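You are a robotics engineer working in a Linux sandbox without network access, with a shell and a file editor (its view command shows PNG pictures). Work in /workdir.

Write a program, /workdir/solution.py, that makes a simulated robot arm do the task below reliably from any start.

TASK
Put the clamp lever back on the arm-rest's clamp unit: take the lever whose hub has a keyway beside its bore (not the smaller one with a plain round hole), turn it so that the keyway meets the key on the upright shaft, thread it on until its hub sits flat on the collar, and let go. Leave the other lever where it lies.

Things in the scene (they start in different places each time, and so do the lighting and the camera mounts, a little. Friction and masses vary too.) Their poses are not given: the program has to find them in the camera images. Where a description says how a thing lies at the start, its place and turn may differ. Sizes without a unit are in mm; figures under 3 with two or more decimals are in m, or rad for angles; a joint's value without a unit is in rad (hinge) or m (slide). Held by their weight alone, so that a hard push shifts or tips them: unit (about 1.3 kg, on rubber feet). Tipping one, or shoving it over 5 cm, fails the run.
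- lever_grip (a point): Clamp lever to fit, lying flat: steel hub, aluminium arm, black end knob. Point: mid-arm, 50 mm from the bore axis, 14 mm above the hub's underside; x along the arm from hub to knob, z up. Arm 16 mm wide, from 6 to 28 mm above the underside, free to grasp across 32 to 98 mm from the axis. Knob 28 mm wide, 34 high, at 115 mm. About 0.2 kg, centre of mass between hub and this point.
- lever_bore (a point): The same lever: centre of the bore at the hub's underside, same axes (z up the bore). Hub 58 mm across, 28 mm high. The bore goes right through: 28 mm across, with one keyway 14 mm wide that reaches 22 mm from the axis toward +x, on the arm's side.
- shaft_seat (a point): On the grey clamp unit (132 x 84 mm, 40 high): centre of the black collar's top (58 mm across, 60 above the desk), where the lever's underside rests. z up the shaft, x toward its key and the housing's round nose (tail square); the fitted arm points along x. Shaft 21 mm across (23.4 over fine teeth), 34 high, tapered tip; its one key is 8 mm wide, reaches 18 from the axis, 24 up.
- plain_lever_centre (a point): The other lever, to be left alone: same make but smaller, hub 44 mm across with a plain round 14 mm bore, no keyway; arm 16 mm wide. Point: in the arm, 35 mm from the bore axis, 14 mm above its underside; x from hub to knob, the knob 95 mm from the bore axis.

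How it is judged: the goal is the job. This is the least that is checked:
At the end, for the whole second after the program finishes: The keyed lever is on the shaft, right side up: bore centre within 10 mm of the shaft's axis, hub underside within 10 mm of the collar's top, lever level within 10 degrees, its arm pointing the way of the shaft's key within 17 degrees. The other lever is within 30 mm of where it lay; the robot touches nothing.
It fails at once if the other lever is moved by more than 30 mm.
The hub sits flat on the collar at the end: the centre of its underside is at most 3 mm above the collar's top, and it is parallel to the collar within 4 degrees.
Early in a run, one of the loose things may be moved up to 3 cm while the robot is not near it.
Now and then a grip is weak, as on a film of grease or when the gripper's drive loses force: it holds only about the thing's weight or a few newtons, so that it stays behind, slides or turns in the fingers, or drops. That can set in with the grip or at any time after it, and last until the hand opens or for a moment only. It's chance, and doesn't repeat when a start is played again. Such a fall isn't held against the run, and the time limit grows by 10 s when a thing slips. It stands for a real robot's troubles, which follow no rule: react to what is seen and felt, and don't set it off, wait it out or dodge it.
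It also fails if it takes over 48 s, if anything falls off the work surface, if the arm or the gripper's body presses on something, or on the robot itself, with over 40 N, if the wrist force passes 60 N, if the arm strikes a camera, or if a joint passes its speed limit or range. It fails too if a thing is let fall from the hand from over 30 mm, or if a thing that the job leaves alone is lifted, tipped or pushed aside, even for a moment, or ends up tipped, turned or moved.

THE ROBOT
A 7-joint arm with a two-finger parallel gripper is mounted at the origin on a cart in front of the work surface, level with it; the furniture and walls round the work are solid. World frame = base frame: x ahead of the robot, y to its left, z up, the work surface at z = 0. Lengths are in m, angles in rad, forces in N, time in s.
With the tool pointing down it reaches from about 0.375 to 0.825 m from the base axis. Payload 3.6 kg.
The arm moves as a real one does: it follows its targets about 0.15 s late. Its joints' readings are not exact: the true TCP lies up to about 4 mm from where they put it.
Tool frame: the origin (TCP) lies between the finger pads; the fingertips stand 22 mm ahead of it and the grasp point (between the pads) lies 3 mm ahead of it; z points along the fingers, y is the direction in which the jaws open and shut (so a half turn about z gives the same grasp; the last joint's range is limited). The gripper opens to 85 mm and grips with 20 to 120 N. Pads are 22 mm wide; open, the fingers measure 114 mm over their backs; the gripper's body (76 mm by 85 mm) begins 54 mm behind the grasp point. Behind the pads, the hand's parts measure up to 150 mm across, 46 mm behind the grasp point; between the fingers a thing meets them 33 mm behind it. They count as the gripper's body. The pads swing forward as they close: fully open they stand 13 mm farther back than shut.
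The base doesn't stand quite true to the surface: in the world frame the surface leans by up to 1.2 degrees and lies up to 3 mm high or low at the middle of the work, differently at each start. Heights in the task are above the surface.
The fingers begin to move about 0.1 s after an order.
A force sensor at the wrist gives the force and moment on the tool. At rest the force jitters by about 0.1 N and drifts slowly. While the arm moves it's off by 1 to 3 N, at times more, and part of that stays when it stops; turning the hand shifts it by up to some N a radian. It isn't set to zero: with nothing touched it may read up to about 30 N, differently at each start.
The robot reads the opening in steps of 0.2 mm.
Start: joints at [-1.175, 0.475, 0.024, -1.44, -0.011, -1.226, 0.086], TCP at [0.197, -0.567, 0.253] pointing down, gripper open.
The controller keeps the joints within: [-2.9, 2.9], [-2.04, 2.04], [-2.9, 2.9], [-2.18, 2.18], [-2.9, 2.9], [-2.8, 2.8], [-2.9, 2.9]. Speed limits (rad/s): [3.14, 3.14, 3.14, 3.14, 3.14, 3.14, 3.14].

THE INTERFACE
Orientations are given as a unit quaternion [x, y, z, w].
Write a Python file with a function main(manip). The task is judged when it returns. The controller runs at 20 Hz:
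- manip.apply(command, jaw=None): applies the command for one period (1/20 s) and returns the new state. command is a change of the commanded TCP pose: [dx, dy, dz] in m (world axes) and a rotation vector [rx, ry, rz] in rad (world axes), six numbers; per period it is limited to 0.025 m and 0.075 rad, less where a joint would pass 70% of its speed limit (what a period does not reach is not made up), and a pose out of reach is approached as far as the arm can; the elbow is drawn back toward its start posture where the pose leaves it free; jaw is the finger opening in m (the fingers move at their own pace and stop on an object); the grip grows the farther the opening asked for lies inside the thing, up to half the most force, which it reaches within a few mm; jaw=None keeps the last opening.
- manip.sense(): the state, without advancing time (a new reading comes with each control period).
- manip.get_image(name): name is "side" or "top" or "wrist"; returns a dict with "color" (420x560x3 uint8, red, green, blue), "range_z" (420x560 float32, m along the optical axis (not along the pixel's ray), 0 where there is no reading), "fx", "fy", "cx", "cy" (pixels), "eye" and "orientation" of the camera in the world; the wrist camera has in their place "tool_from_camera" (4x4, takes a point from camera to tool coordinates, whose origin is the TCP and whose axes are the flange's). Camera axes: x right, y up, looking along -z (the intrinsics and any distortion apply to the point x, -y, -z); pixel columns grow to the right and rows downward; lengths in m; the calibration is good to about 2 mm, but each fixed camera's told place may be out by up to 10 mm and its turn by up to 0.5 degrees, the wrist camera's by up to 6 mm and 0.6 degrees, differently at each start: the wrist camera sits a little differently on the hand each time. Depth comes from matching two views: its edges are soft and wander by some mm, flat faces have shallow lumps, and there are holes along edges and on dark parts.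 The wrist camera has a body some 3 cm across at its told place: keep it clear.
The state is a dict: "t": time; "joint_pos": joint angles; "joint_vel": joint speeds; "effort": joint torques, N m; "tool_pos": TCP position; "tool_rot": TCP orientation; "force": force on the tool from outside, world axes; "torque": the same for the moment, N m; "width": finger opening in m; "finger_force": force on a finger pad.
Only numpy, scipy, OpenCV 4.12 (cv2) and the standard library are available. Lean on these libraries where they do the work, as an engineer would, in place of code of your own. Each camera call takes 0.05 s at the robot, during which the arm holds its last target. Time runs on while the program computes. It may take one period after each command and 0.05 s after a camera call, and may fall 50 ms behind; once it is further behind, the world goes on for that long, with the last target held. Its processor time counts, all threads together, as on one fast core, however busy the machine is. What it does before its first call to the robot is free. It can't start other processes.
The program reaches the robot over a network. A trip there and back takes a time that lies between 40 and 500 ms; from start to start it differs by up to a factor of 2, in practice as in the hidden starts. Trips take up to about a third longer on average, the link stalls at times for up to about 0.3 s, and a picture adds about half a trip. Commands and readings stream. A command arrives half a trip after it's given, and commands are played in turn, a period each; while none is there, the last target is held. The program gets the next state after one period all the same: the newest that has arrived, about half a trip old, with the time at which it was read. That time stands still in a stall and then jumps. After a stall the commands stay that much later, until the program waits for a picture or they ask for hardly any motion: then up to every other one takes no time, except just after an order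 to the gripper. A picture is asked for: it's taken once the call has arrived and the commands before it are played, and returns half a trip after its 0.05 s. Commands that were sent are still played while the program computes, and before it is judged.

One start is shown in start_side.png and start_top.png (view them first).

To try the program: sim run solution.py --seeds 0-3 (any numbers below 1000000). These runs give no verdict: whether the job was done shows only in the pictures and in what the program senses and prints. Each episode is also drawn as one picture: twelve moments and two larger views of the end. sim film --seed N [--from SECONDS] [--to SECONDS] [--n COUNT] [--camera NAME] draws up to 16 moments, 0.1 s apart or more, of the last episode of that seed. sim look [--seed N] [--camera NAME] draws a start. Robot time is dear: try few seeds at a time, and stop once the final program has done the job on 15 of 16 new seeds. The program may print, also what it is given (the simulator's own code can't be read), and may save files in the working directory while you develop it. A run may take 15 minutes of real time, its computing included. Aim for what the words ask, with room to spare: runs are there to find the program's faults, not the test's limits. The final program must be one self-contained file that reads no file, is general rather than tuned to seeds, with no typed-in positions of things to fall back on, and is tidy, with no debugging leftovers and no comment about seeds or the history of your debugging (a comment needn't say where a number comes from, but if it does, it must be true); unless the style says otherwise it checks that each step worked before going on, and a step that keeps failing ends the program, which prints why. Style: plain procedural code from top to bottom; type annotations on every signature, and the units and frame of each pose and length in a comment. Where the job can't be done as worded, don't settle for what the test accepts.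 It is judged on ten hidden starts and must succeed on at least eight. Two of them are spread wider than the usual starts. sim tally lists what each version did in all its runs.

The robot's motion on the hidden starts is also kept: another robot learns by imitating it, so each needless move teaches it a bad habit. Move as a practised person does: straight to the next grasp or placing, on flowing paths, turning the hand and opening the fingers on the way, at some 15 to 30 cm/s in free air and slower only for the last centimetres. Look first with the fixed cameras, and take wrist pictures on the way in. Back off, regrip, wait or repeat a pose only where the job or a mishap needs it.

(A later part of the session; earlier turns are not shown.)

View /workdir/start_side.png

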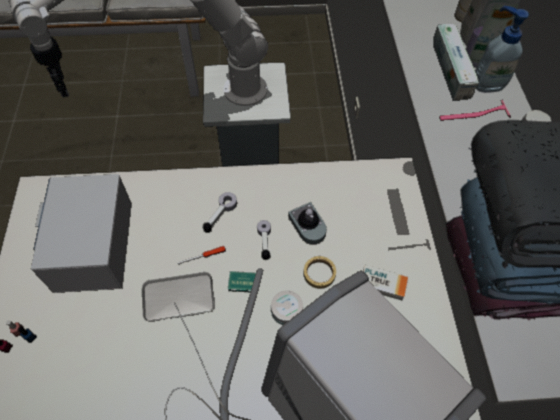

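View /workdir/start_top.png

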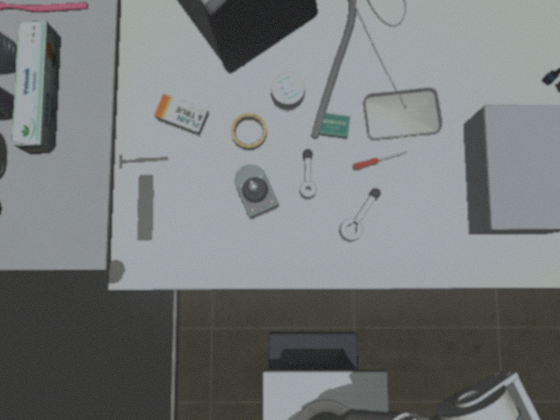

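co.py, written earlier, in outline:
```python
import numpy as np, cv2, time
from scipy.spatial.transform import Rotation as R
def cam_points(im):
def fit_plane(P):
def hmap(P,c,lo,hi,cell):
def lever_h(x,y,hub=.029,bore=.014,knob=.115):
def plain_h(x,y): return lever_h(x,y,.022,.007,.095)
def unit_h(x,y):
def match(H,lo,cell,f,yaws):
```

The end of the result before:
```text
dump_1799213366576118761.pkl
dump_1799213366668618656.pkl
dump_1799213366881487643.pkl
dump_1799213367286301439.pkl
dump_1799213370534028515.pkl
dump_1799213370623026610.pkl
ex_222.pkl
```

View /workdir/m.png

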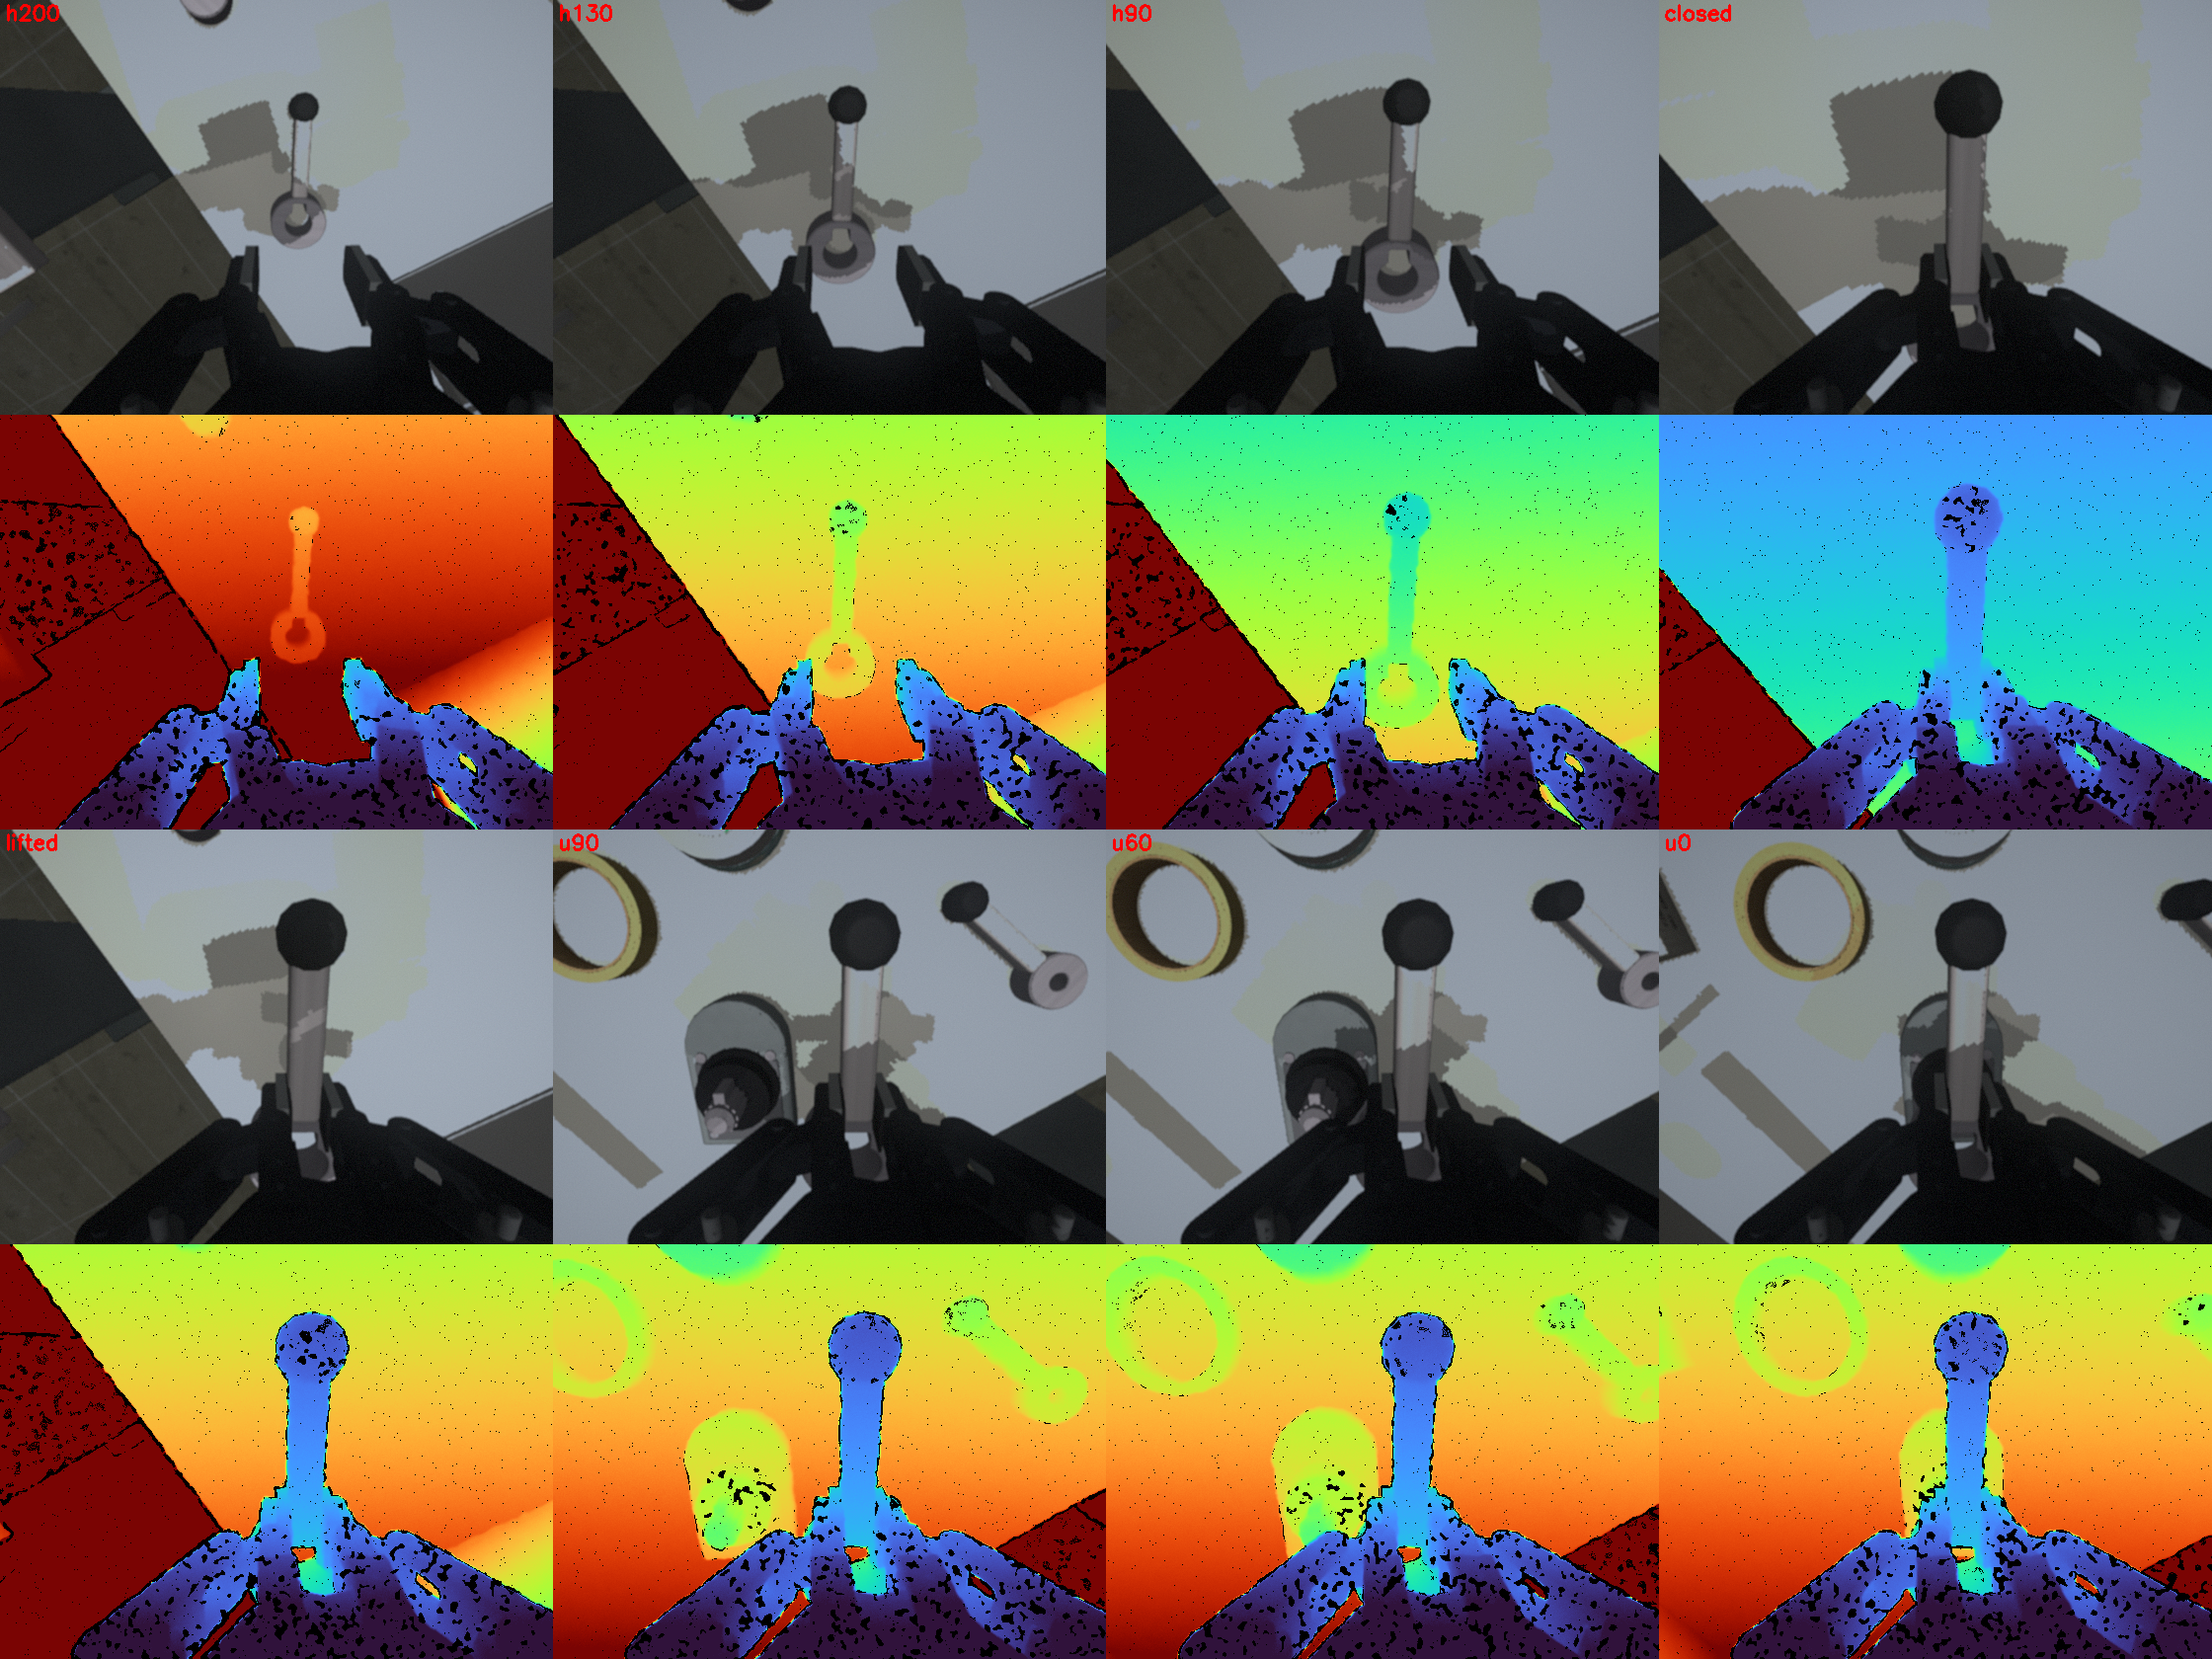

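```bash
cd /workdir; cat > v4.py <<'E'
import pickle,sys,cv2,numpy as np
from co import *
top,log,pics=pickle.load(open('d/ex_222.pkl','rb'))
D={t:(i,s) for t,i,s in pics}
def crop(tag,x,y,w,h,k):
    c=D[tag][0]['color'][y:y+h,x:x+w,::-1];c=((c/255.)**.55*255).astype(np.uint8)
    return cv2.resize(c,None,fx=k,fy=k,interpolation=cv2.INTER_CUBIC)
a=np.hstack([crop('u90',110,150,160,190,4),crop('h130',210,60,127,253,3)[:759].repeat(1,0)[np.r_[0:759,758]],crop('u90',235,55,152,304,2.5)])
def world(tag):
    im,s=D[tag];T=im['tool_from_camera'];P=cam_points(im)@T[:3,:3].T+T[:3,3]
    return R.from_quat(s['tool_rot']).apply(P)+s['tool_pos']
o=[]
for tag,f,c0,a0 in(('h200',lever_h,(.44,-.254),60),('h130',lever_h,(.44,-.254),60),('h90',lever_h,(.44,-.254),60),('u90',unit_h,(.564,.222),-36),('u60',unit_h,(.564,.222),-36)):
    P=world(tag);c0=np.array(c0);P=P[(np.linalg.norm(P[:,:2]-c0,axis=1)<.2)&(P[:,2]<D[tag][1]['tool_pos'][2]-.035)];c=fit_plane(P[::3])
    h=P[:,2]-P[:,:2]@c[:2]-c[2]
    print(tag,c,c@[*c0,1],h[abs(h)<.003].std())
    Q=R.from_euler('z',-a0,degrees=True).apply(P-[*c0,0]);Q[:,2]=h
    if f is lever_h:Q[:,0]-=.045
    im=np.zeros((400,480,3),np.uint8);k=np.argsort(h);Q=Q[k]
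    for (x,y,z),col in zip(Q,cv2.applyColorMap(np.clip(Q[:,2]/(.04 if f is lever_h else .1)*255,0,255).astype(np.uint8),cv2.COLORMAP_TURBO)[:,0]):
        if abs(y)<.06 and abs(x)<.1:
            cv2.circle(im,(int(240+x*2500),int(130-y*2000*1.25)),1,col.tolist(),-1)
    for (x,y,z) in Q:
        if abs(y)<.012 and abs(x)<.1:cv2.circle(im,(int(240+x*2500),int(395-z*(2500 if f is lever_h else 1250))),0,(255,255,255),-1)
    o.append(im)
o.append(o[0]*0)
b=np.vstack([np.hstack(o[:3]),np.hstack(o[3:])])
cv2.imwrite('m.png',np.vstack([np.pad(a,((0,0),(0,1440-a.shape[1]),(0,0))),b]))
E
python3 v4.py
```

View /workdir/m.png

```text
h200 [-0.01663819 -0.00416237  0.00678612] 0.0005225571869435092 0.0007725277570473511
h130 [-0.01802707 -0.00534431  0.00658159] 7.137945340711903e-06 0.0007126963127627082
h90 [-0.01763495 -0.00579672  0.00650755] 0.0002205379114964979 0.0006886935824442615
u90 [-0.01307474 -0.00460552  0.00499661] -0.003399973101329055 0.0007263502173943929
u60 [-0.0121627  -0.00377844  0.00465734] -0.0030412405536075268 0.0007202285082835847
```

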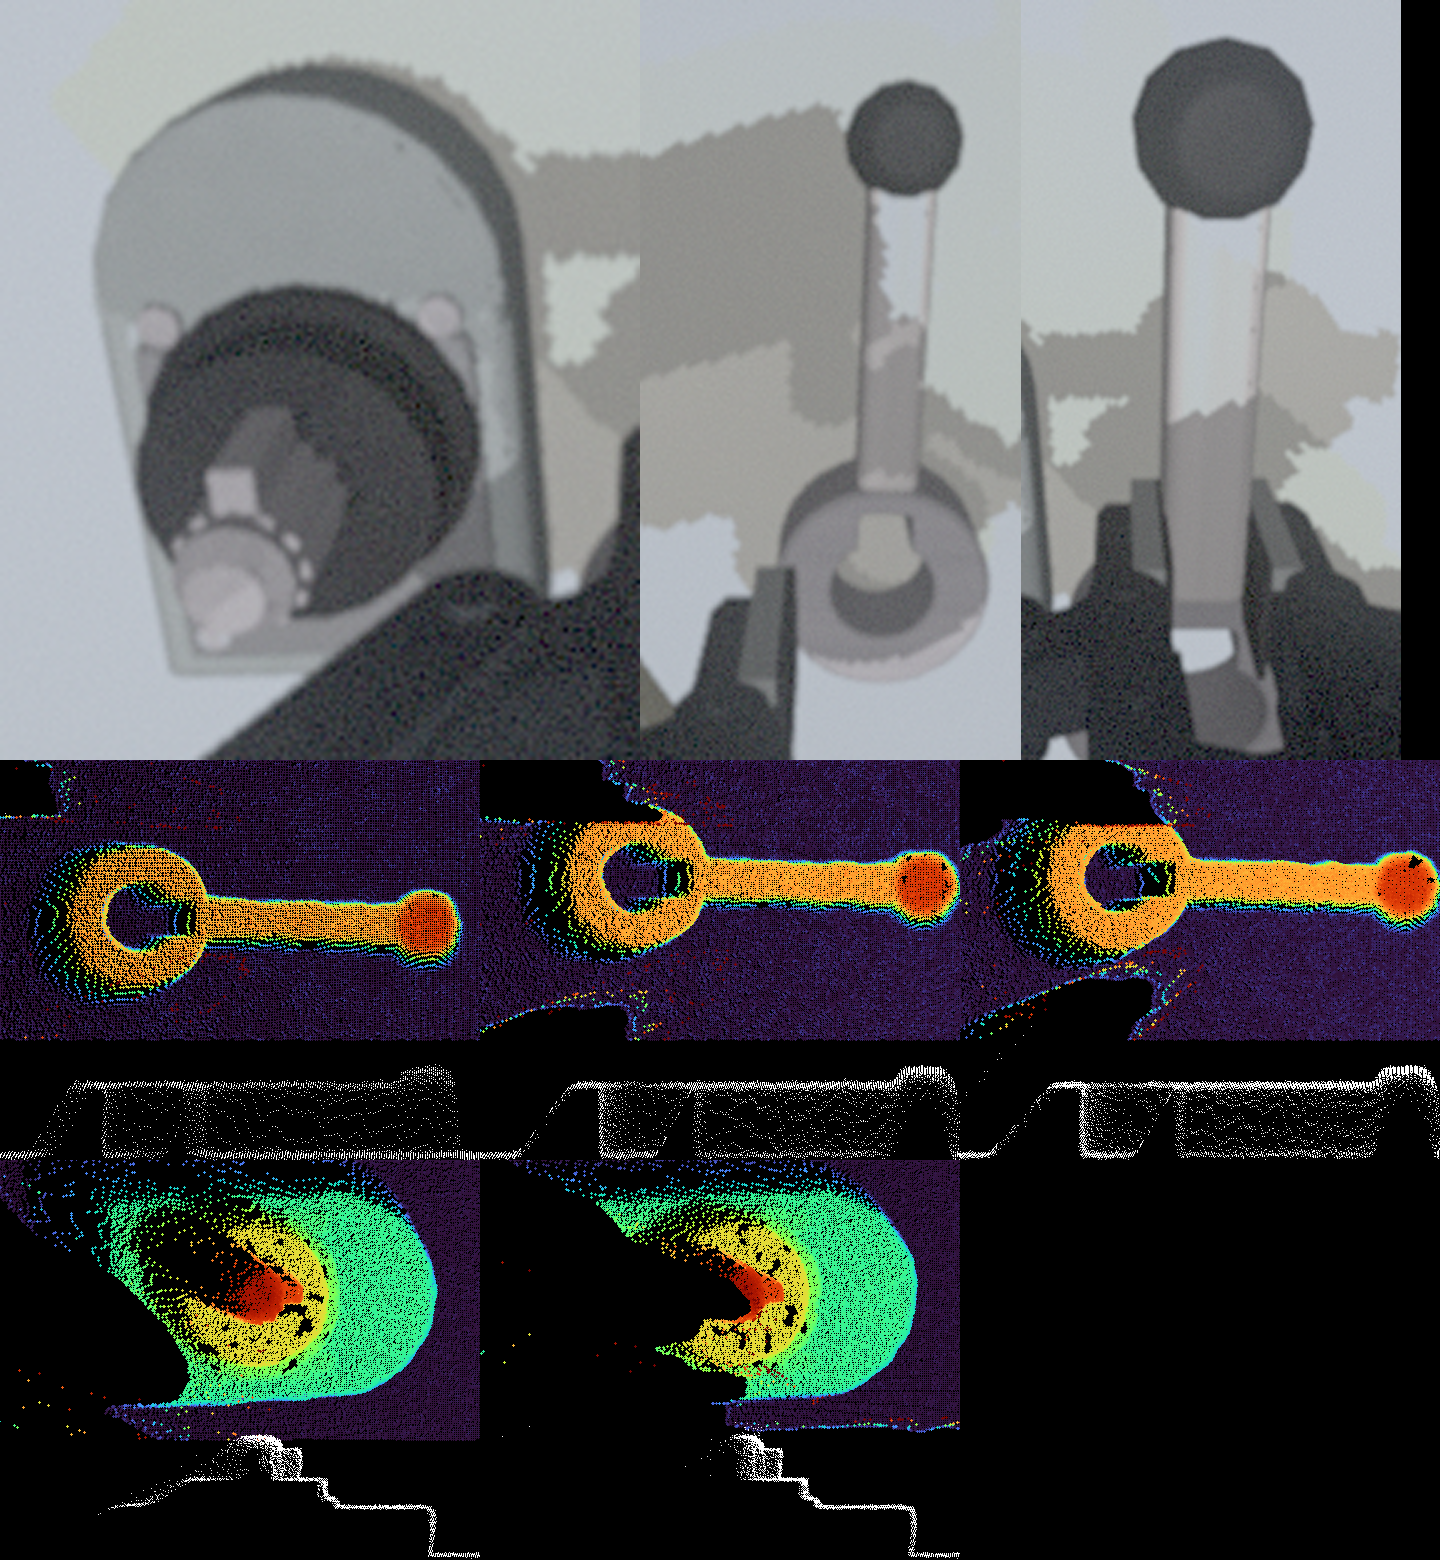

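```bash
cd /workdir; sim film --seed 4 --from 3.9 --to 5.4 --n 16 --camera wrist; cat > v5.py <<'E'
import pickle,numpy as np
top,log,pics=pickle.load(open('d/ex_222.pkl','rb'))
np.set_printoptions(suppress=True,linewidth=200)
for p,a,j,s in log[::2]: print(round(s['t'],3),(p*1e3).round(1),((s['tool_pos']-p)*1e3).round(1),j,round(s['width'],4),round(s['finger_force']),s['force'].round(1),s['torque'].round(2))
E
python3 v5.py
```

```text
picture: /workdir/pics/part_0_4.png
1.133 [ 197.8 -566.7  252.9] [-0.3 -0.3  0.1] 0.045 0.0854 0 [-10.4  -0.8  -3.1] [-0.05  0.29  0.08]
1.233 [ 199.9 -563.9  252.5] [-2.4 -3.1  0.5] 0.045 0.0854 0 [-10.4  -0.9  -3.2] [-0.04  0.3   0.07]
1.333 [ 204.  -558.6  251.7] [-6.4 -8.5  1.4] 0.045 0.082 0 [-10.1  -0.9  -3.1] [-0.04  0.27  0.09]
1.442 [ 209.8 -550.8  250.5] [-11.7 -16.    3.9] 0.045 0.0674 0 [-9.4 -1.5 -3.1] [-0.1   0.32  0.07]
1.533 [ 217.2 -540.9  249. ] [-16.6 -21.8   4.6] 0.045 0.0541 0 [-10.9  -2.2  -4. ] [-0.06  0.29  0.09]
1.642 [ 226.1 -529.   247.3] [-19.7 -25.8   4.8] 0.045 0.0449 0 [-10.9  -2.1  -2.6] [-0.06  0.3   0.06]
1.733 [ 236.4 -515.5  245.2] [-23.6 -31.3   5.6] 0.045 0.0449 0 [-10.1  -2.2  -4.4] [-0.07  0.28  0.05]
1.833 [ 247.7 -500.4  243. ] [-26.7 -35.8   6.3] 0.045 0.0449 0 [-8.5 -0.7 -2.8] [-0.05  0.29  0.06]
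1.942 [ 260.  -484.   240.5] [-28.7 -38.6   6.8] 0.045 0.0449 0 [-10.2  -3.1  -1.5] [-0.07  0.29  0.04]
2.042 [ 273.1 -466.5  237.9] [-31.  -41.9   7.3] 0.045 0.0449 0 [-9.9 -2.  -1.9] [-0.06  0.28  0.04]
2.142 [ 286.9 -448.2  235.2] [-33.  -44.6   7.8] 0.045 0.0449 0 [-10.5   1.4  -2.6] [-0.06  0.28  0.03]
2.233 [ 301.2 -429.2  232.3] [-35.5 -48.2   8.4] 0.045 0.0449 0 [-9.6 -1.5 -3.4] [-0.05  0.26  0.02]
2.342 [ 315.8 -409.8  229.4] [-35.6 -48.4   8.5] 0.045 0.0449 0 [-9.4 -1.6 -3.5] [-0.06  0.26  0.02]
2.442 [ 330.5 -390.2  226.5] [-36.3 -49.5   8.7] 0.045 0.0449 0 [-8.9 -2.3 -2.5] [-0.05  0.24 -0.01]
2.533 [ 345.3 -370.6  223.5] [-37.8 -51.6   9. ] 0.045 0.0449 0 [-10.5  -1.7  -2.6] [-0.04  0.24 -0.01]
2.642 [ 359.9 -351.2  220.6] [-36.5 -49.9   8.8] 0.045 0.0449 0 [-8.6 -2.3 -0.4] [-0.05  0.23 -0.04]
2.742 [ 374.1 -332.2  217.8] [-36.  -49.3   8.7] 0.045 0.0449 0 [-8.4 -1.1 -2.4] [-0.03  0.2  -0.04]
2.842 [ 387.9 -313.9  215.1] [-35.2 -48.2   8.6] 0.045 0.0449 0 [-6.6 -0.1 -3. ] [-0.03  0.21 -0.05]
2.933 [ 401.  -296.4  212.4] [-35.4 -48.2   8.6] 0.045 0.0449 0 [-8.3  0.8 -1.6] [-0.02  0.21 -0.06]
3.042 [ 413.3 -280.   210. ] [-33.3 -45.    8. ] 0.045 0.0449 0 [-6.6 -2.1 -5.5] [-0.    0.19 -0.05]
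3.142 [ 424.7 -264.9  207.7] [-32.  -42.7   7.6] 0.045 0.0449 0 [-7.4  0.9 -1.6] [ 0.    0.21 -0.06]
3.233 [ 434.9 -251.4  205.7] [-30.5 -40.7   7.8] 0.045 0.0449 0 [-5.4 -0.7 -4.4] [-0.    0.18 -0.06]
3.333 [ 443.8 -239.5  203.9] [-27.4 -36.8   8.6] 0.045 0.0449 0 [-5.  -1.8 -2.5] [ 0.04  0.2  -0.08]
3.442 [ 451.3 -229.6  202.4] [-22.9 -30.8   8.6] 0.045 0.0449 0 [-3.6 -1.1 -2.6] [ 0.02  0.19 -0.08]
3.542 [ 457.1 -221.8  201.3] [-19.  -25.    7.8] 0.045 0.0449 0 [-6.1 -0.4 -3.1] [ 0.03  0.18 -0.06]
3.633 [ 461.1 -216.5  200.5] [-15.6 -18.9   6.6] 0.045 0.0449 0 [-6.4  1.3 -4. ] [ 0.05  0.18 -0.07]
3.733 [ 463.2 -213.7  200.1] [-11.3 -10.4   4.8] 0.045 0.0449 0 [-4.9  0.2 -1.7] [ 0.07  0.19 -0.06]
3.842 [ 463.5 -213.3  200. ] [-5.9 -2.7  3.3] 0.045 0.0449 0 [-6.5  0.2 -2.1] [ 0.05  0.19 -0.07]
3.942 [ 463.5 -213.3  200. ] [-2.5  0.2  2.1] 0.045 0.0449 0 [-6.7 -0.1 -3.7] [ 0.03  0.19 -0.09]
4.033 [ 463.5 -213.3  200. ] [-1.5  0.1  1.3] 0.045 0.0449 0 [-6.2 -0.1 -3.8] [ 0.04  0.18 -0.07]
4.142 [ 463.5 -213.3  200. ] [-1.6 -0.9  0.8] 0.045 0.0449 0 [-6.4 -0.4 -3.3] [ 0.04  0.2  -0.07]
4.458 [ 463.5 -213.3  198.4] [-1.6 -1.2  2. ] None 0.0449 0 [-6.4 -0.3 -3.5] [ 0.04  0.21 -0.08]
4.558 [ 463.5 -213.3  187.2] [-1.  -0.4 13.1] None 0.0449 0 [-6.4  0.4 -3.5] [ 0.04  0.21 -0.06]
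4.65 [ 463.5 -213.3  169.8] [-0.3 -0.2 29.6] None 0.0449 0 [-5.8 -0.1 -2.9] [ 0.04  0.2  -0.06]
4.75 [ 463.5 -213.3  151. ] [ 2.6 -0.8 42.8] None 0.0449 0 [-4.9 -1.3 -1.3] [ 0.02  0.2  -0.07]
4.85 [ 463.5 -213.3  136.1] [ 2.4 -0.  43.9] None 0.0449 0 [-5.1  0.8 -0.7] [ 0.02  0.21 -0.08]
4.958 [ 463.5 -213.3  130. ] [ 1.3  0.4 31.6] None 0.0449 0 [-7.7 -0.2 -3.5] [ 0.02  0.2  -0.08]
5.058 [ 463.5 -213.3  130. ] [ 1.1  0.5 15.9] None 0.0449 0 [-6.9  1.8 -4.7] [ 0.02  0.22 -0.07]
5.15 [ 463.5 -213.3  130. ] [0.7 0.6 6.6] None 0.0449 0 [-6.5  1.4 -4. ] [ 0.04  0.2  -0.08]
5.25 [ 463.5 -213.3  130. ] [0.5 0.3 2.6] None 0.0449 0 [-5.8 -0.3 -3.7] [ 0.02  0.2  -0.06]
5.358 [ 463.5 -213.3  130. ] [0.6 1.  1.1] None 0.0449 0 [-6.8  0.1 -3.1] [ 0.02  0.19 -0.07]
5.683 [ 463.5 -213.3  126.5] [-1.6  1.6  3. ] None 0.0449 0 [-6.5  0.2 -2.9] [ 0.05  0.23 -0.08]
5.783 [ 463.5 -213.3  118. ] [-1.4  0.4 11.7] None 0.0449 0 [-6.5 -0.5 -2.6] [ 0.02  0.21 -0.07]
5.875 [ 463.5 -213.3  107.3] [-0.7  0.2 20.7] None 0.0449 0 [-6.8 -0.5 -3.1] [ 0.05  0.21 -0.06]
5.983 [ 463.5 -213.3   97.3] [ 1.6 -0.5 25.3] None 0.0449 0 [-6.  -1.1 -2.6] [ 0.03  0.19 -0.09]
6.083 [ 463.5 -213.3   90.9] [ 2.  -0.5 22.4] None 0.0449 0 [-6.7 -0.1 -2.5] [ 0.03  0.2  -0.07]
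6.183 [ 463.5 -213.3   90. ] [ 0.6  0.1 13.3] None 0.0449 0 [-6.8 -0.  -3.5] [ 0.03  0.21 -0.06]
6.275 [ 463.5 -213.3   90. ] [-0.3  0.4  6. ] None 0.0449 0 [-7.1 -0.5 -3.8] [ 0.03  0.21 -0.08]
6.375 [ 463.5 -213.3   90. ] [-0.4  0.4  2.2] None 0.0449 0 [-6.5 -0.4 -3.4] [ 0.02  0.21 -0.06]
6.483 [ 463.5 -213.3   90. ] [-0.5  0.5  0.8] None 0.0449 0 [-6.7 -0.3 -3.1] [ 0.04  0.2  -0.08]
6.808 [ 463.5 -213.3   89.5] [-2.   1.   0.1] None 0.0449 0 [-6.6  0.  -3.3] [ 0.02  0.2  -0.08]
6.908 [ 463.5 -213.3   85.7] [-1.4  0.8  4.2] None 0.0449 0 [-5.9  0.  -3. ] [ 0.03  0.19 -0.08]
7.0 [ 463.5 -213.3   79.1] [-0.9  0.6 10.6] None 0.0449 0 [-5.8 -0.5 -2.9] [ 0.03  0.19 -0.07]
7.1 [ 463.5 -213.3   70.5] [-0.4  0.4 17.1] None 0.0449 0 [-6.7 -0.4 -3.1] [ 0.03  0.2  -0.09]
7.208 [ 463.5 -213.3   61. ] [ 1.  -0.1 21.7] None 0.0449 0 [-6.3 -0.8 -2.9] [ 0.03  0.2  -0.07]
7.3 [ 463.5 -213.3   51.5] [ 2.1 -0.5 24.8] None 0.0449 0 [-4.6 -0.4 -2.2] [ 0.03  0.18 -0.07]
7.4 [ 463.5 -213.3   42.9] [ 1.1 -0.1 24.3] None 0.0449 0 [-6.4 -0.3 -2.8] [ 0.04  0.2  -0.07]
7.508 [ 463.5 -213.3   36.3] [ 0.2  0.2 20.6] None 0.0449 0 [-6.5 -0.6 -2.5] [ 0.04  0.21 -0.09]
7.6 [ 463.5 -213.3   32.5] [-0.1  0.3 16.2] None 0.0449 0 [-6.2  0.5 -1.9] [ 0.04  0.19 -0.07]
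7.708 [ 463.5 -213.3   32. ] [-0.3  0.4  8.6] None 0.0449 0 [-5.3 -0.2 -2.4] [ 0.04  0.19 -0.07]
7.8 [ 463.5 -213.3   32. ] [-0.4  0.5  3.9] None 0.0449 0 [-5.5 -0.3 -3.9] [ 0.03  0.19 -0.07]
7.908 [ 463.5 -213.3   32. ] [-0.4  0.5  1.3] None 0.0449 0 [-6.   0.6 -3.2] [ 0.03  0.2  -0.07]
8.008 [ 463.5 -213.3   32. ] [-0.8  0.6  0.5] None 0.0449 0 [-6.3  0.3 -3.1] [ 0.04  0.2  -0.07]
8.333 [ 463.5 -213.3   32. ] [-1.8  0.9 -0.2] 0.0 0.0449 0 [-6.3  0.7 -3.2] [ 0.04  0.2  -0.06]
8.433 [ 463.5 -213.3   32. ] [-1.2  0.7  0. ] 0.0 0.0449 0 [-6.4  0.1 -3.2] [ 0.03  0.19 -0.09]
8.525 [ 463.5 -213.3   32. ] [-0.9  0.6  0.1] 0.0 0.0416 1 [-10.1   1.4  -2.3] [ 0.29  0.41 -0.08]
8.625 [ 463.5 -213.3   32. ] [-0.6  0.5  0.2] 0.0 0.0267 0 [-6.3 -0.2 -3.4] [ 0.03  0.2  -0.06]
8.725 [ 463.5 -213.3   32. ] [-0.2  0.2  0.6] 0.0 0.0148 60 [-6.  -0.1 -2.7] [ 0.03  0.21 -0.07]
8.833 [ 463.5 -213.3   32. ] [-0.1  0.2  0.5] 0.0 0.0148 60 [-6.2 -0.4 -0.9] [ 0.01  0.27 -0.04]
8.933 [ 463.5 -213.3   32. ] [-0.2  0.3  0.4] 0.0 0.0148 60 [-6.5 -0.1  0.1] [ 0.1   0.35 -0.03]
9.033 [ 463.5 -213.3   32. ] [-0.2  0.3  0.5] 0.0 0.0148 60 [-6.6 -0.2  0.6] [ 0.08  0.39 -0.03]
9.125 [ 463.5 -213.3   32. ] [-0.2  0.3  0.4] 0.0 0.0148 54 [-6.5 -0.7 -0.1] [ 0.02  0.34 -0.02]
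9.233 [ 463.5 -213.3   32. ] [-0.2  0.3  0.4] 0.0 0.0151 47 [-6.3 -0.5  0.7] [ 0.04  0.33 -0.02]
9.55 [ 463.5 -213.3   38.9] [-0.2  0.3 -6.5] None 0.0151 47 [-5.9 -1.   0.9] [-0.04  0.26 -0.  ]
9.642 [ 463.5 -213.3   56.4] [ -0.2   0.3 -24. ] None 0.0151 47 [-6.1 -1.1 -0.2] [-0.08  0.24 -0.01]
9.742 [ 463.5 -213.3   79.8] [ -1.2   0.9 -46. ] None 0.0151 46 [-6.4 -0.8 -5.6] [ 0.04  0.19 -0.08]
9.842 [ 463.5 -213.3  104.4] [ -2.8   1.6 -59.1] None 0.0146 66 [-7.1 -0.4 -5.5] [ 0.14  0.25 -0.07]
9.942 [ 463.5 -213.3  125.4] [ -2.    1.2 -60.8] None 0.0146 66 [-5.5 -1.1 -5.2] [ 0.07  0.15 -0.08]
10.042 [ 463.5 -213.3  138.2] [ -1.3   1.  -50.9] None 0.0146 66 [-9.2 -1.4 -7.1] [ 0.1   0.16 -0.08]
10.142 [ 463.5 -213.3  140. ] [ -0.8   0.8 -30.6] None 0.0146 66 [-6.3  0.2 -4.6] [ 0.07  0.17 -0.07]
10.242 [ 463.5 -213.3  140. ] [ -0.6   0.8 -13.9] None 0.0146 66 [-5.7  1.4 -5. ] [ 0.08  0.17 -0.08]
10.342 [ 463.5 -213.3  140. ] [-0.7  0.8 -5.5] None 0.0146 66 [-6.5 -0.4 -5.6] [ 0.09  0.17 -0.06]
10.442 [ 463.5 -213.3  140. ] [-0.9  0.8 -2.4] None 0.0146 66 [-6.6  0.  -5.4] [ 0.09  0.19 -0.07]
10.758 [ 463.6 -212.7  140. ] [-0.7 -0.1 -0.1] None 0.0146 66 [-6.5 -0.2 -5.6] [ 0.1   0.19 -0.07]
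10.858 [ 464.7 -208.4  140. ] [-1.8 -4.4  0.1] None 0.0146 66 [-6.5 -0.1 -5.5] [ 0.1   0.17 -0.06]
10.958 [ 466.9 -200.2  140. ] [ -3.8 -12.3   0.2] None 0.0146 66 [-6.2 -0.4 -5.3] [ 0.06  0.18 -0.06]
11.058 [ 469.8 -188.5  140. ] [ -6.  -21.5   0.4] None 0.0146 66 [-6.8  0.6 -5. ] [ 0.04  0.2  -0.06]
11.167 [ 473.6 -173.8  140. ] [ -7.7 -29.7   0.8] None 0.0146 66 [-6.6 -1.3 -4.8] [ 0.04  0.17 -0.08]
11.258 [ 478.  -156.4  140. ] [ -9.3 -38.4   1.2] None 0.0146 66 [-6.7 -0.2 -5.2] [ 0.04  0.17 -0.08]
11.367 [ 483.  -136.9  140. ] [ -9.8 -44.1   1.7] None 0.0146 66 [-8.8 -0.  -5.9] [ 0.04  0.16 -0.07]
11.467 [ 488.5 -115.7  140. ] [-10.7 -49.5   2.3] None 0.0146 66 [-5.4 -0.6 -7.3] [ 0.03  0.17 -0.06]
11.567 [494.2 -93.1 140. ] [-11.9 -53.7   2.9] None 0.0146 66 [-7.3 -1.4 -6.9] [ 0.03  0.15 -0.04]
11.658 [500.2 -69.7 140. ] [-14.1 -58.4   3.4] None 0.0146 66 [-5.1  0.2 -5.3] [ 0.02  0.15 -0.08]
11.758 [506.3 -45.9 140. ] [-15.4 -60.5   3.3] None 0.0146 66 [-6.2  1.1 -7.2] [ 0.01  0.16 -0.08]
11.867 [512.4 -22.  140. ] [-15.1 -59.6   3.4] None 0.0146 66 [-8.7 -2.7 -4.1] [-0.01  0.15 -0.07]
11.967 [518.4   1.4 140. ] [-15.  -59.5   3.4] None 0.0146 66 [-6.6 -2.  -2.6] [ 0.    0.15 -0.06]
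12.058 [524.2  23.9 140. ] [-15.2 -60.2   3.4] None 0.0146 66 [-9.2 -1.9 -5.2] [-0.01  0.15 -0.04]
12.167 [529.6  45.2 140. ] [-14.2 -55.9   3.4] None 0.0146 66 [-8.6 -1.6 -3.5] [-0.03  0.16 -0.04]
12.258 [534.6  64.7 140. ] [-13.8 -54.    3.4] None 0.0146 66 [-7.4  0.9 -5.7] [-0.05  0.15 -0.05]
12.358 [539.  82. 140.] [-12.6 -48.3   3.4] None 0.0146 66 [-6.7 -2.6 -4.4] [-0.04  0.17 -0.01]
12.467 [542.8  96.8 140. ] [-10.7 -38.2   3.4] None 0.0146 66 [-9.1 -2.3 -4.4] [-0.1   0.17 -0.02]
12.567 [545.8 108.5 140. ] [ -8.9 -31.2   3.4] None 0.0146 66 [-8.9 -1.7 -5.7] [-0.06  0.19  0.  ]
12.667 [547.9 116.7 140. ] [ -6.9 -23.3   3.5] None 0.0146 66 [-7.9 -0.5 -5.3] [-0.06  0.18  0.01]
12.767 [549. 121. 140.] [ -4.9 -14.2   3.5] None 0.0146 66 [-9.  -0.7 -5.4] [-0.06  0.19  0.02]
12.858 [549.1 121.6 140. ] [-2.8 -5.4  3.5] None 0.0146 66 [-9.2 -0.4 -5.6] [-0.05  0.21  0.02]
12.967 [549.1 121.6 140. ] [-1.1  0.7  3.7] None 0.0146 66 [-9.3 -1.3 -4.6] [-0.09  0.21  0.01]
13.067 [549.1 121.6 140. ] [-0.7  3.4  3.3] None 0.0146 66 [-9.3 -1.4 -5.3] [-0.08  0.2   0.02]
13.167 [549.1 121.6 140. ] [-0.6  3.9  2.4] None 0.0146 66 [-9.2 -1.5 -5.7] [-0.08  0.21  0.03]
13.483 [549.5 122.1 140. ] [0.1 0.6 0.2] None 0.0146 66 [-9.6 -1.5 -5.5] [-0.1   0.22  0.02]
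13.583 [552.3 126.  140. ] [-3.3 -3.9 -0.4] None 0.0146 66 [-9.6 -1.4 -5.6] [-0.1   0.2   0.01]
13.675 [556.7 132.  140. ] [-7.6 -9.8 -0.7] None 0.0146 66 [-9.6 -1.2 -5.2] [-0.1   0.19  0.03]
13.775 [561.5 138.5 140. ] [-12.2 -14.9  -1.1] None 0.0146 66 [-10.   -2.   -6.5] [-0.12  0.21  0.01]
13.875 [565.2 143.7 140. ] [-12.6 -16.5   0.9] None 0.0146 66 [-9.5 -1.6 -6.3] [-0.1   0.19  0.  ]
13.983 [566.8 145.8 140. ] [ -8.2 -12.9   1.4] None 0.0146 66 [-9.6 -0.8 -4.3] [-0.11  0.19  0.04]
14.083 [566.8 145.8 140. ] [-3.6 -7.2  1. ] None 0.0146 66 [-8.1  0.3 -6. ] [-0.1   0.19  0.01]
14.183 [566.8 145.8 140. ] [-1.  -2.3  0.6] None 0.0146 66 [-9.  -1.8 -5.1] [-0.1   0.18  0.03]
14.275 [566.8 145.8 140. ] [-1.   1.1  0.4] None 0.0146 66 [-9.6 -2.  -6. ] [-0.1   0.2   0.02]
14.383 [566.8 145.8 140. ] [-1.2  3.6 -0.1] None 0.0146 66 [-9.7 -1.3 -5.4] [-0.04  0.22  0.02]
14.708 [569.8 150.1 140. ] [-2.7 -3.1 -0.9] None 0.0146 66 [-9.5 -1.4 -5.5] [-0.1   0.19  0.03]
14.808 [577.4 160.4 140. ] [-10.  -13.6  -0.6] None 0.0146 66 [-9.5 -2.2 -5. ] [-0.12  0.2   0.02]
14.908 [586.8 173.4 140. ] [-20.3 -25.7  -0.3] None 0.0146 66 [-8.9 -2.  -7.6] [-0.13  0.21  0.03]
15.0 [595.6 185.5 140. ] [-22.6 -33.4   2. ] None 0.0146 66 [-9.6 -2.5 -4.9] [-0.12  0.22  0.02]
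15.1 [601.2 193.2 140. ] [-19.  -32.6   2.2] None 0.0146 66 [-9.5 -1.9 -6.2] [-0.2   0.19  0.03]
15.2 [602.  194.4 140. ] [-11.6 -20.1   1.9] None 0.0146 66 [-8.5 -2.2 -6. ] [-0.1   0.2   0.04]
15.308 [602.  194.4 140. ] [-4.2 -6.6  1.6] None 0.0146 66 [-7.4 -1.5 -5.8] [-0.07  0.15  0.02]
15.4 [602.  194.4 140. ] [-2.4 -0.   1. ] None 0.0146 66 [-8.9 -1.4 -5.4] [-0.01  0.19  0.02]
15.508 [602.  194.4 140. ] [-1.3  1.   0.8] None 0.0146 66 [-9.4 -1.7 -5.6] [-0.1   0.18  0.03]
15.825 [602.8 195.5 140. ] [-1.1 -0.1  0.1] None 0.0146 66 [-9.6 -1.7 -5.5] [-0.09  0.2   0.02]
15.933 [608.5 203.2 140. ] [-6.6 -8.1  0.1] None 0.0146 66 [-9.3 -1.8 -5.3] [-0.1   0.2   0.01]
16.033 [617.3 215.3 140. ] [-15.6 -20.    0.2] None 0.0146 66 [-10.   -2.4  -5.7] [-0.12  0.2   0.03]
16.133 [626.7 228.3 140. ] [-21.  -29.4   0.8] None 0.0146 66 [-9.5 -2.2 -6.1] [-0.13  0.24  0.02]
16.233 [634.2 238.7 140. ] [-20.1 -32.9   0.8] None 0.0146 66 [-10.8  -1.9  -4.9] [-0.13  0.23  0.04]
16.333 [637.3 242.9 140. ] [-14.  -27.4   0.7] None 0.0146 66 [-8.6 -1.9 -6.3] [-0.13  0.19  0.02]
16.425 [637.3 242.9 140. ] [ -6.4 -15.8   0.4] None 0.0146 66 [-9.3 -1.4 -5.4] [-0.09  0.2   0.02]
16.525 [637.3 242.9 140. ] [-2.2 -5.6  0.2] None 0.0146 66 [-8.5 -2.4 -5.5] [-0.07  0.14  0.01]
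16.633 [637.3 242.9 140. ] [-1.5  0.5  0.2] None 0.0146 66 [-8.6 -1.5 -5.5] [-0.03  0.2   0.02]
16.733 [637.3 242.9 140. ] [-0.8  0.6  0.4] None 0.0146 66 [-9.3 -1.7 -5.5] [-0.1   0.18  0.02]
```

View /workdir/pics/part_0_4.png

```bash
cd /workdir; sim film --seed 1 --from 3.5 --to 6.5 --n 16 --camera wrist
```

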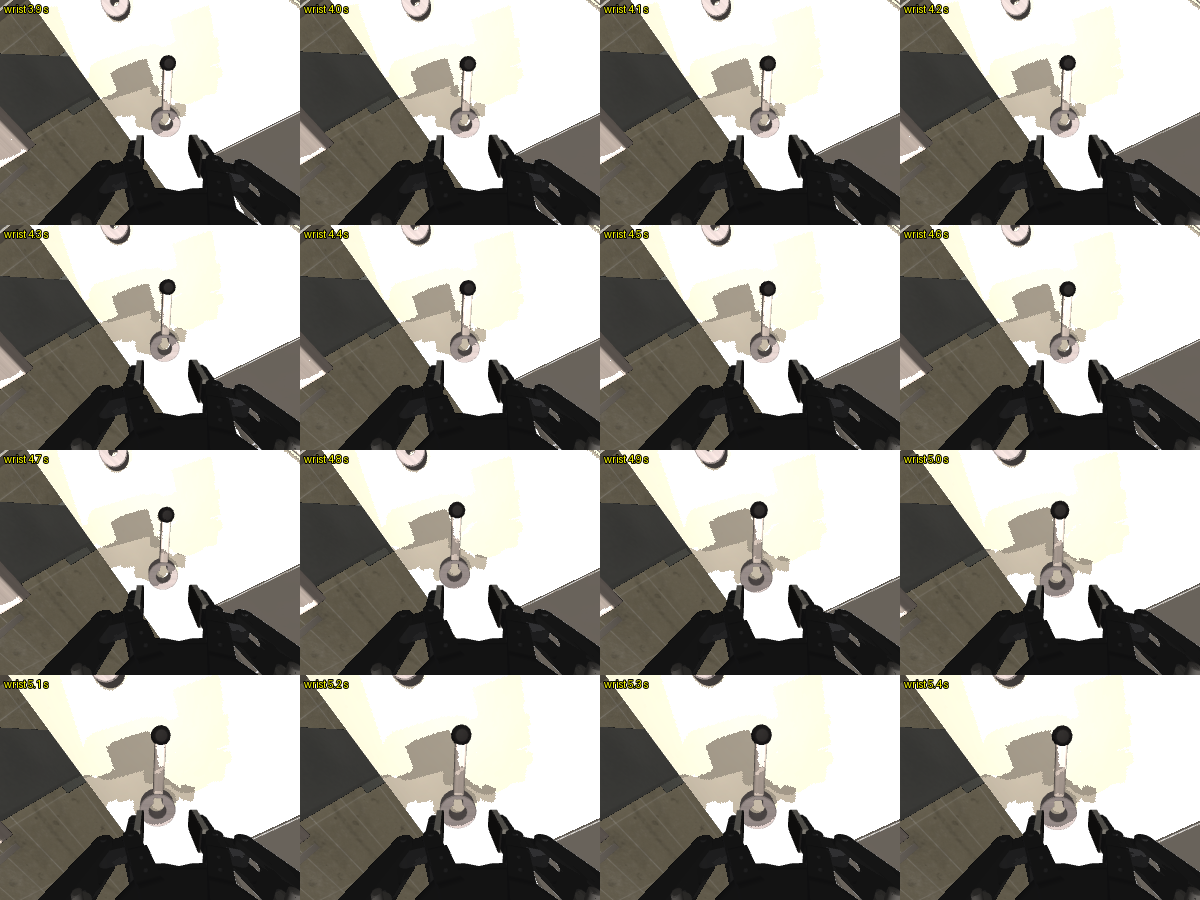

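```text
picture: /workdir/pics/part_1_1.png
```

View /workdir/pics/part_1_1.png

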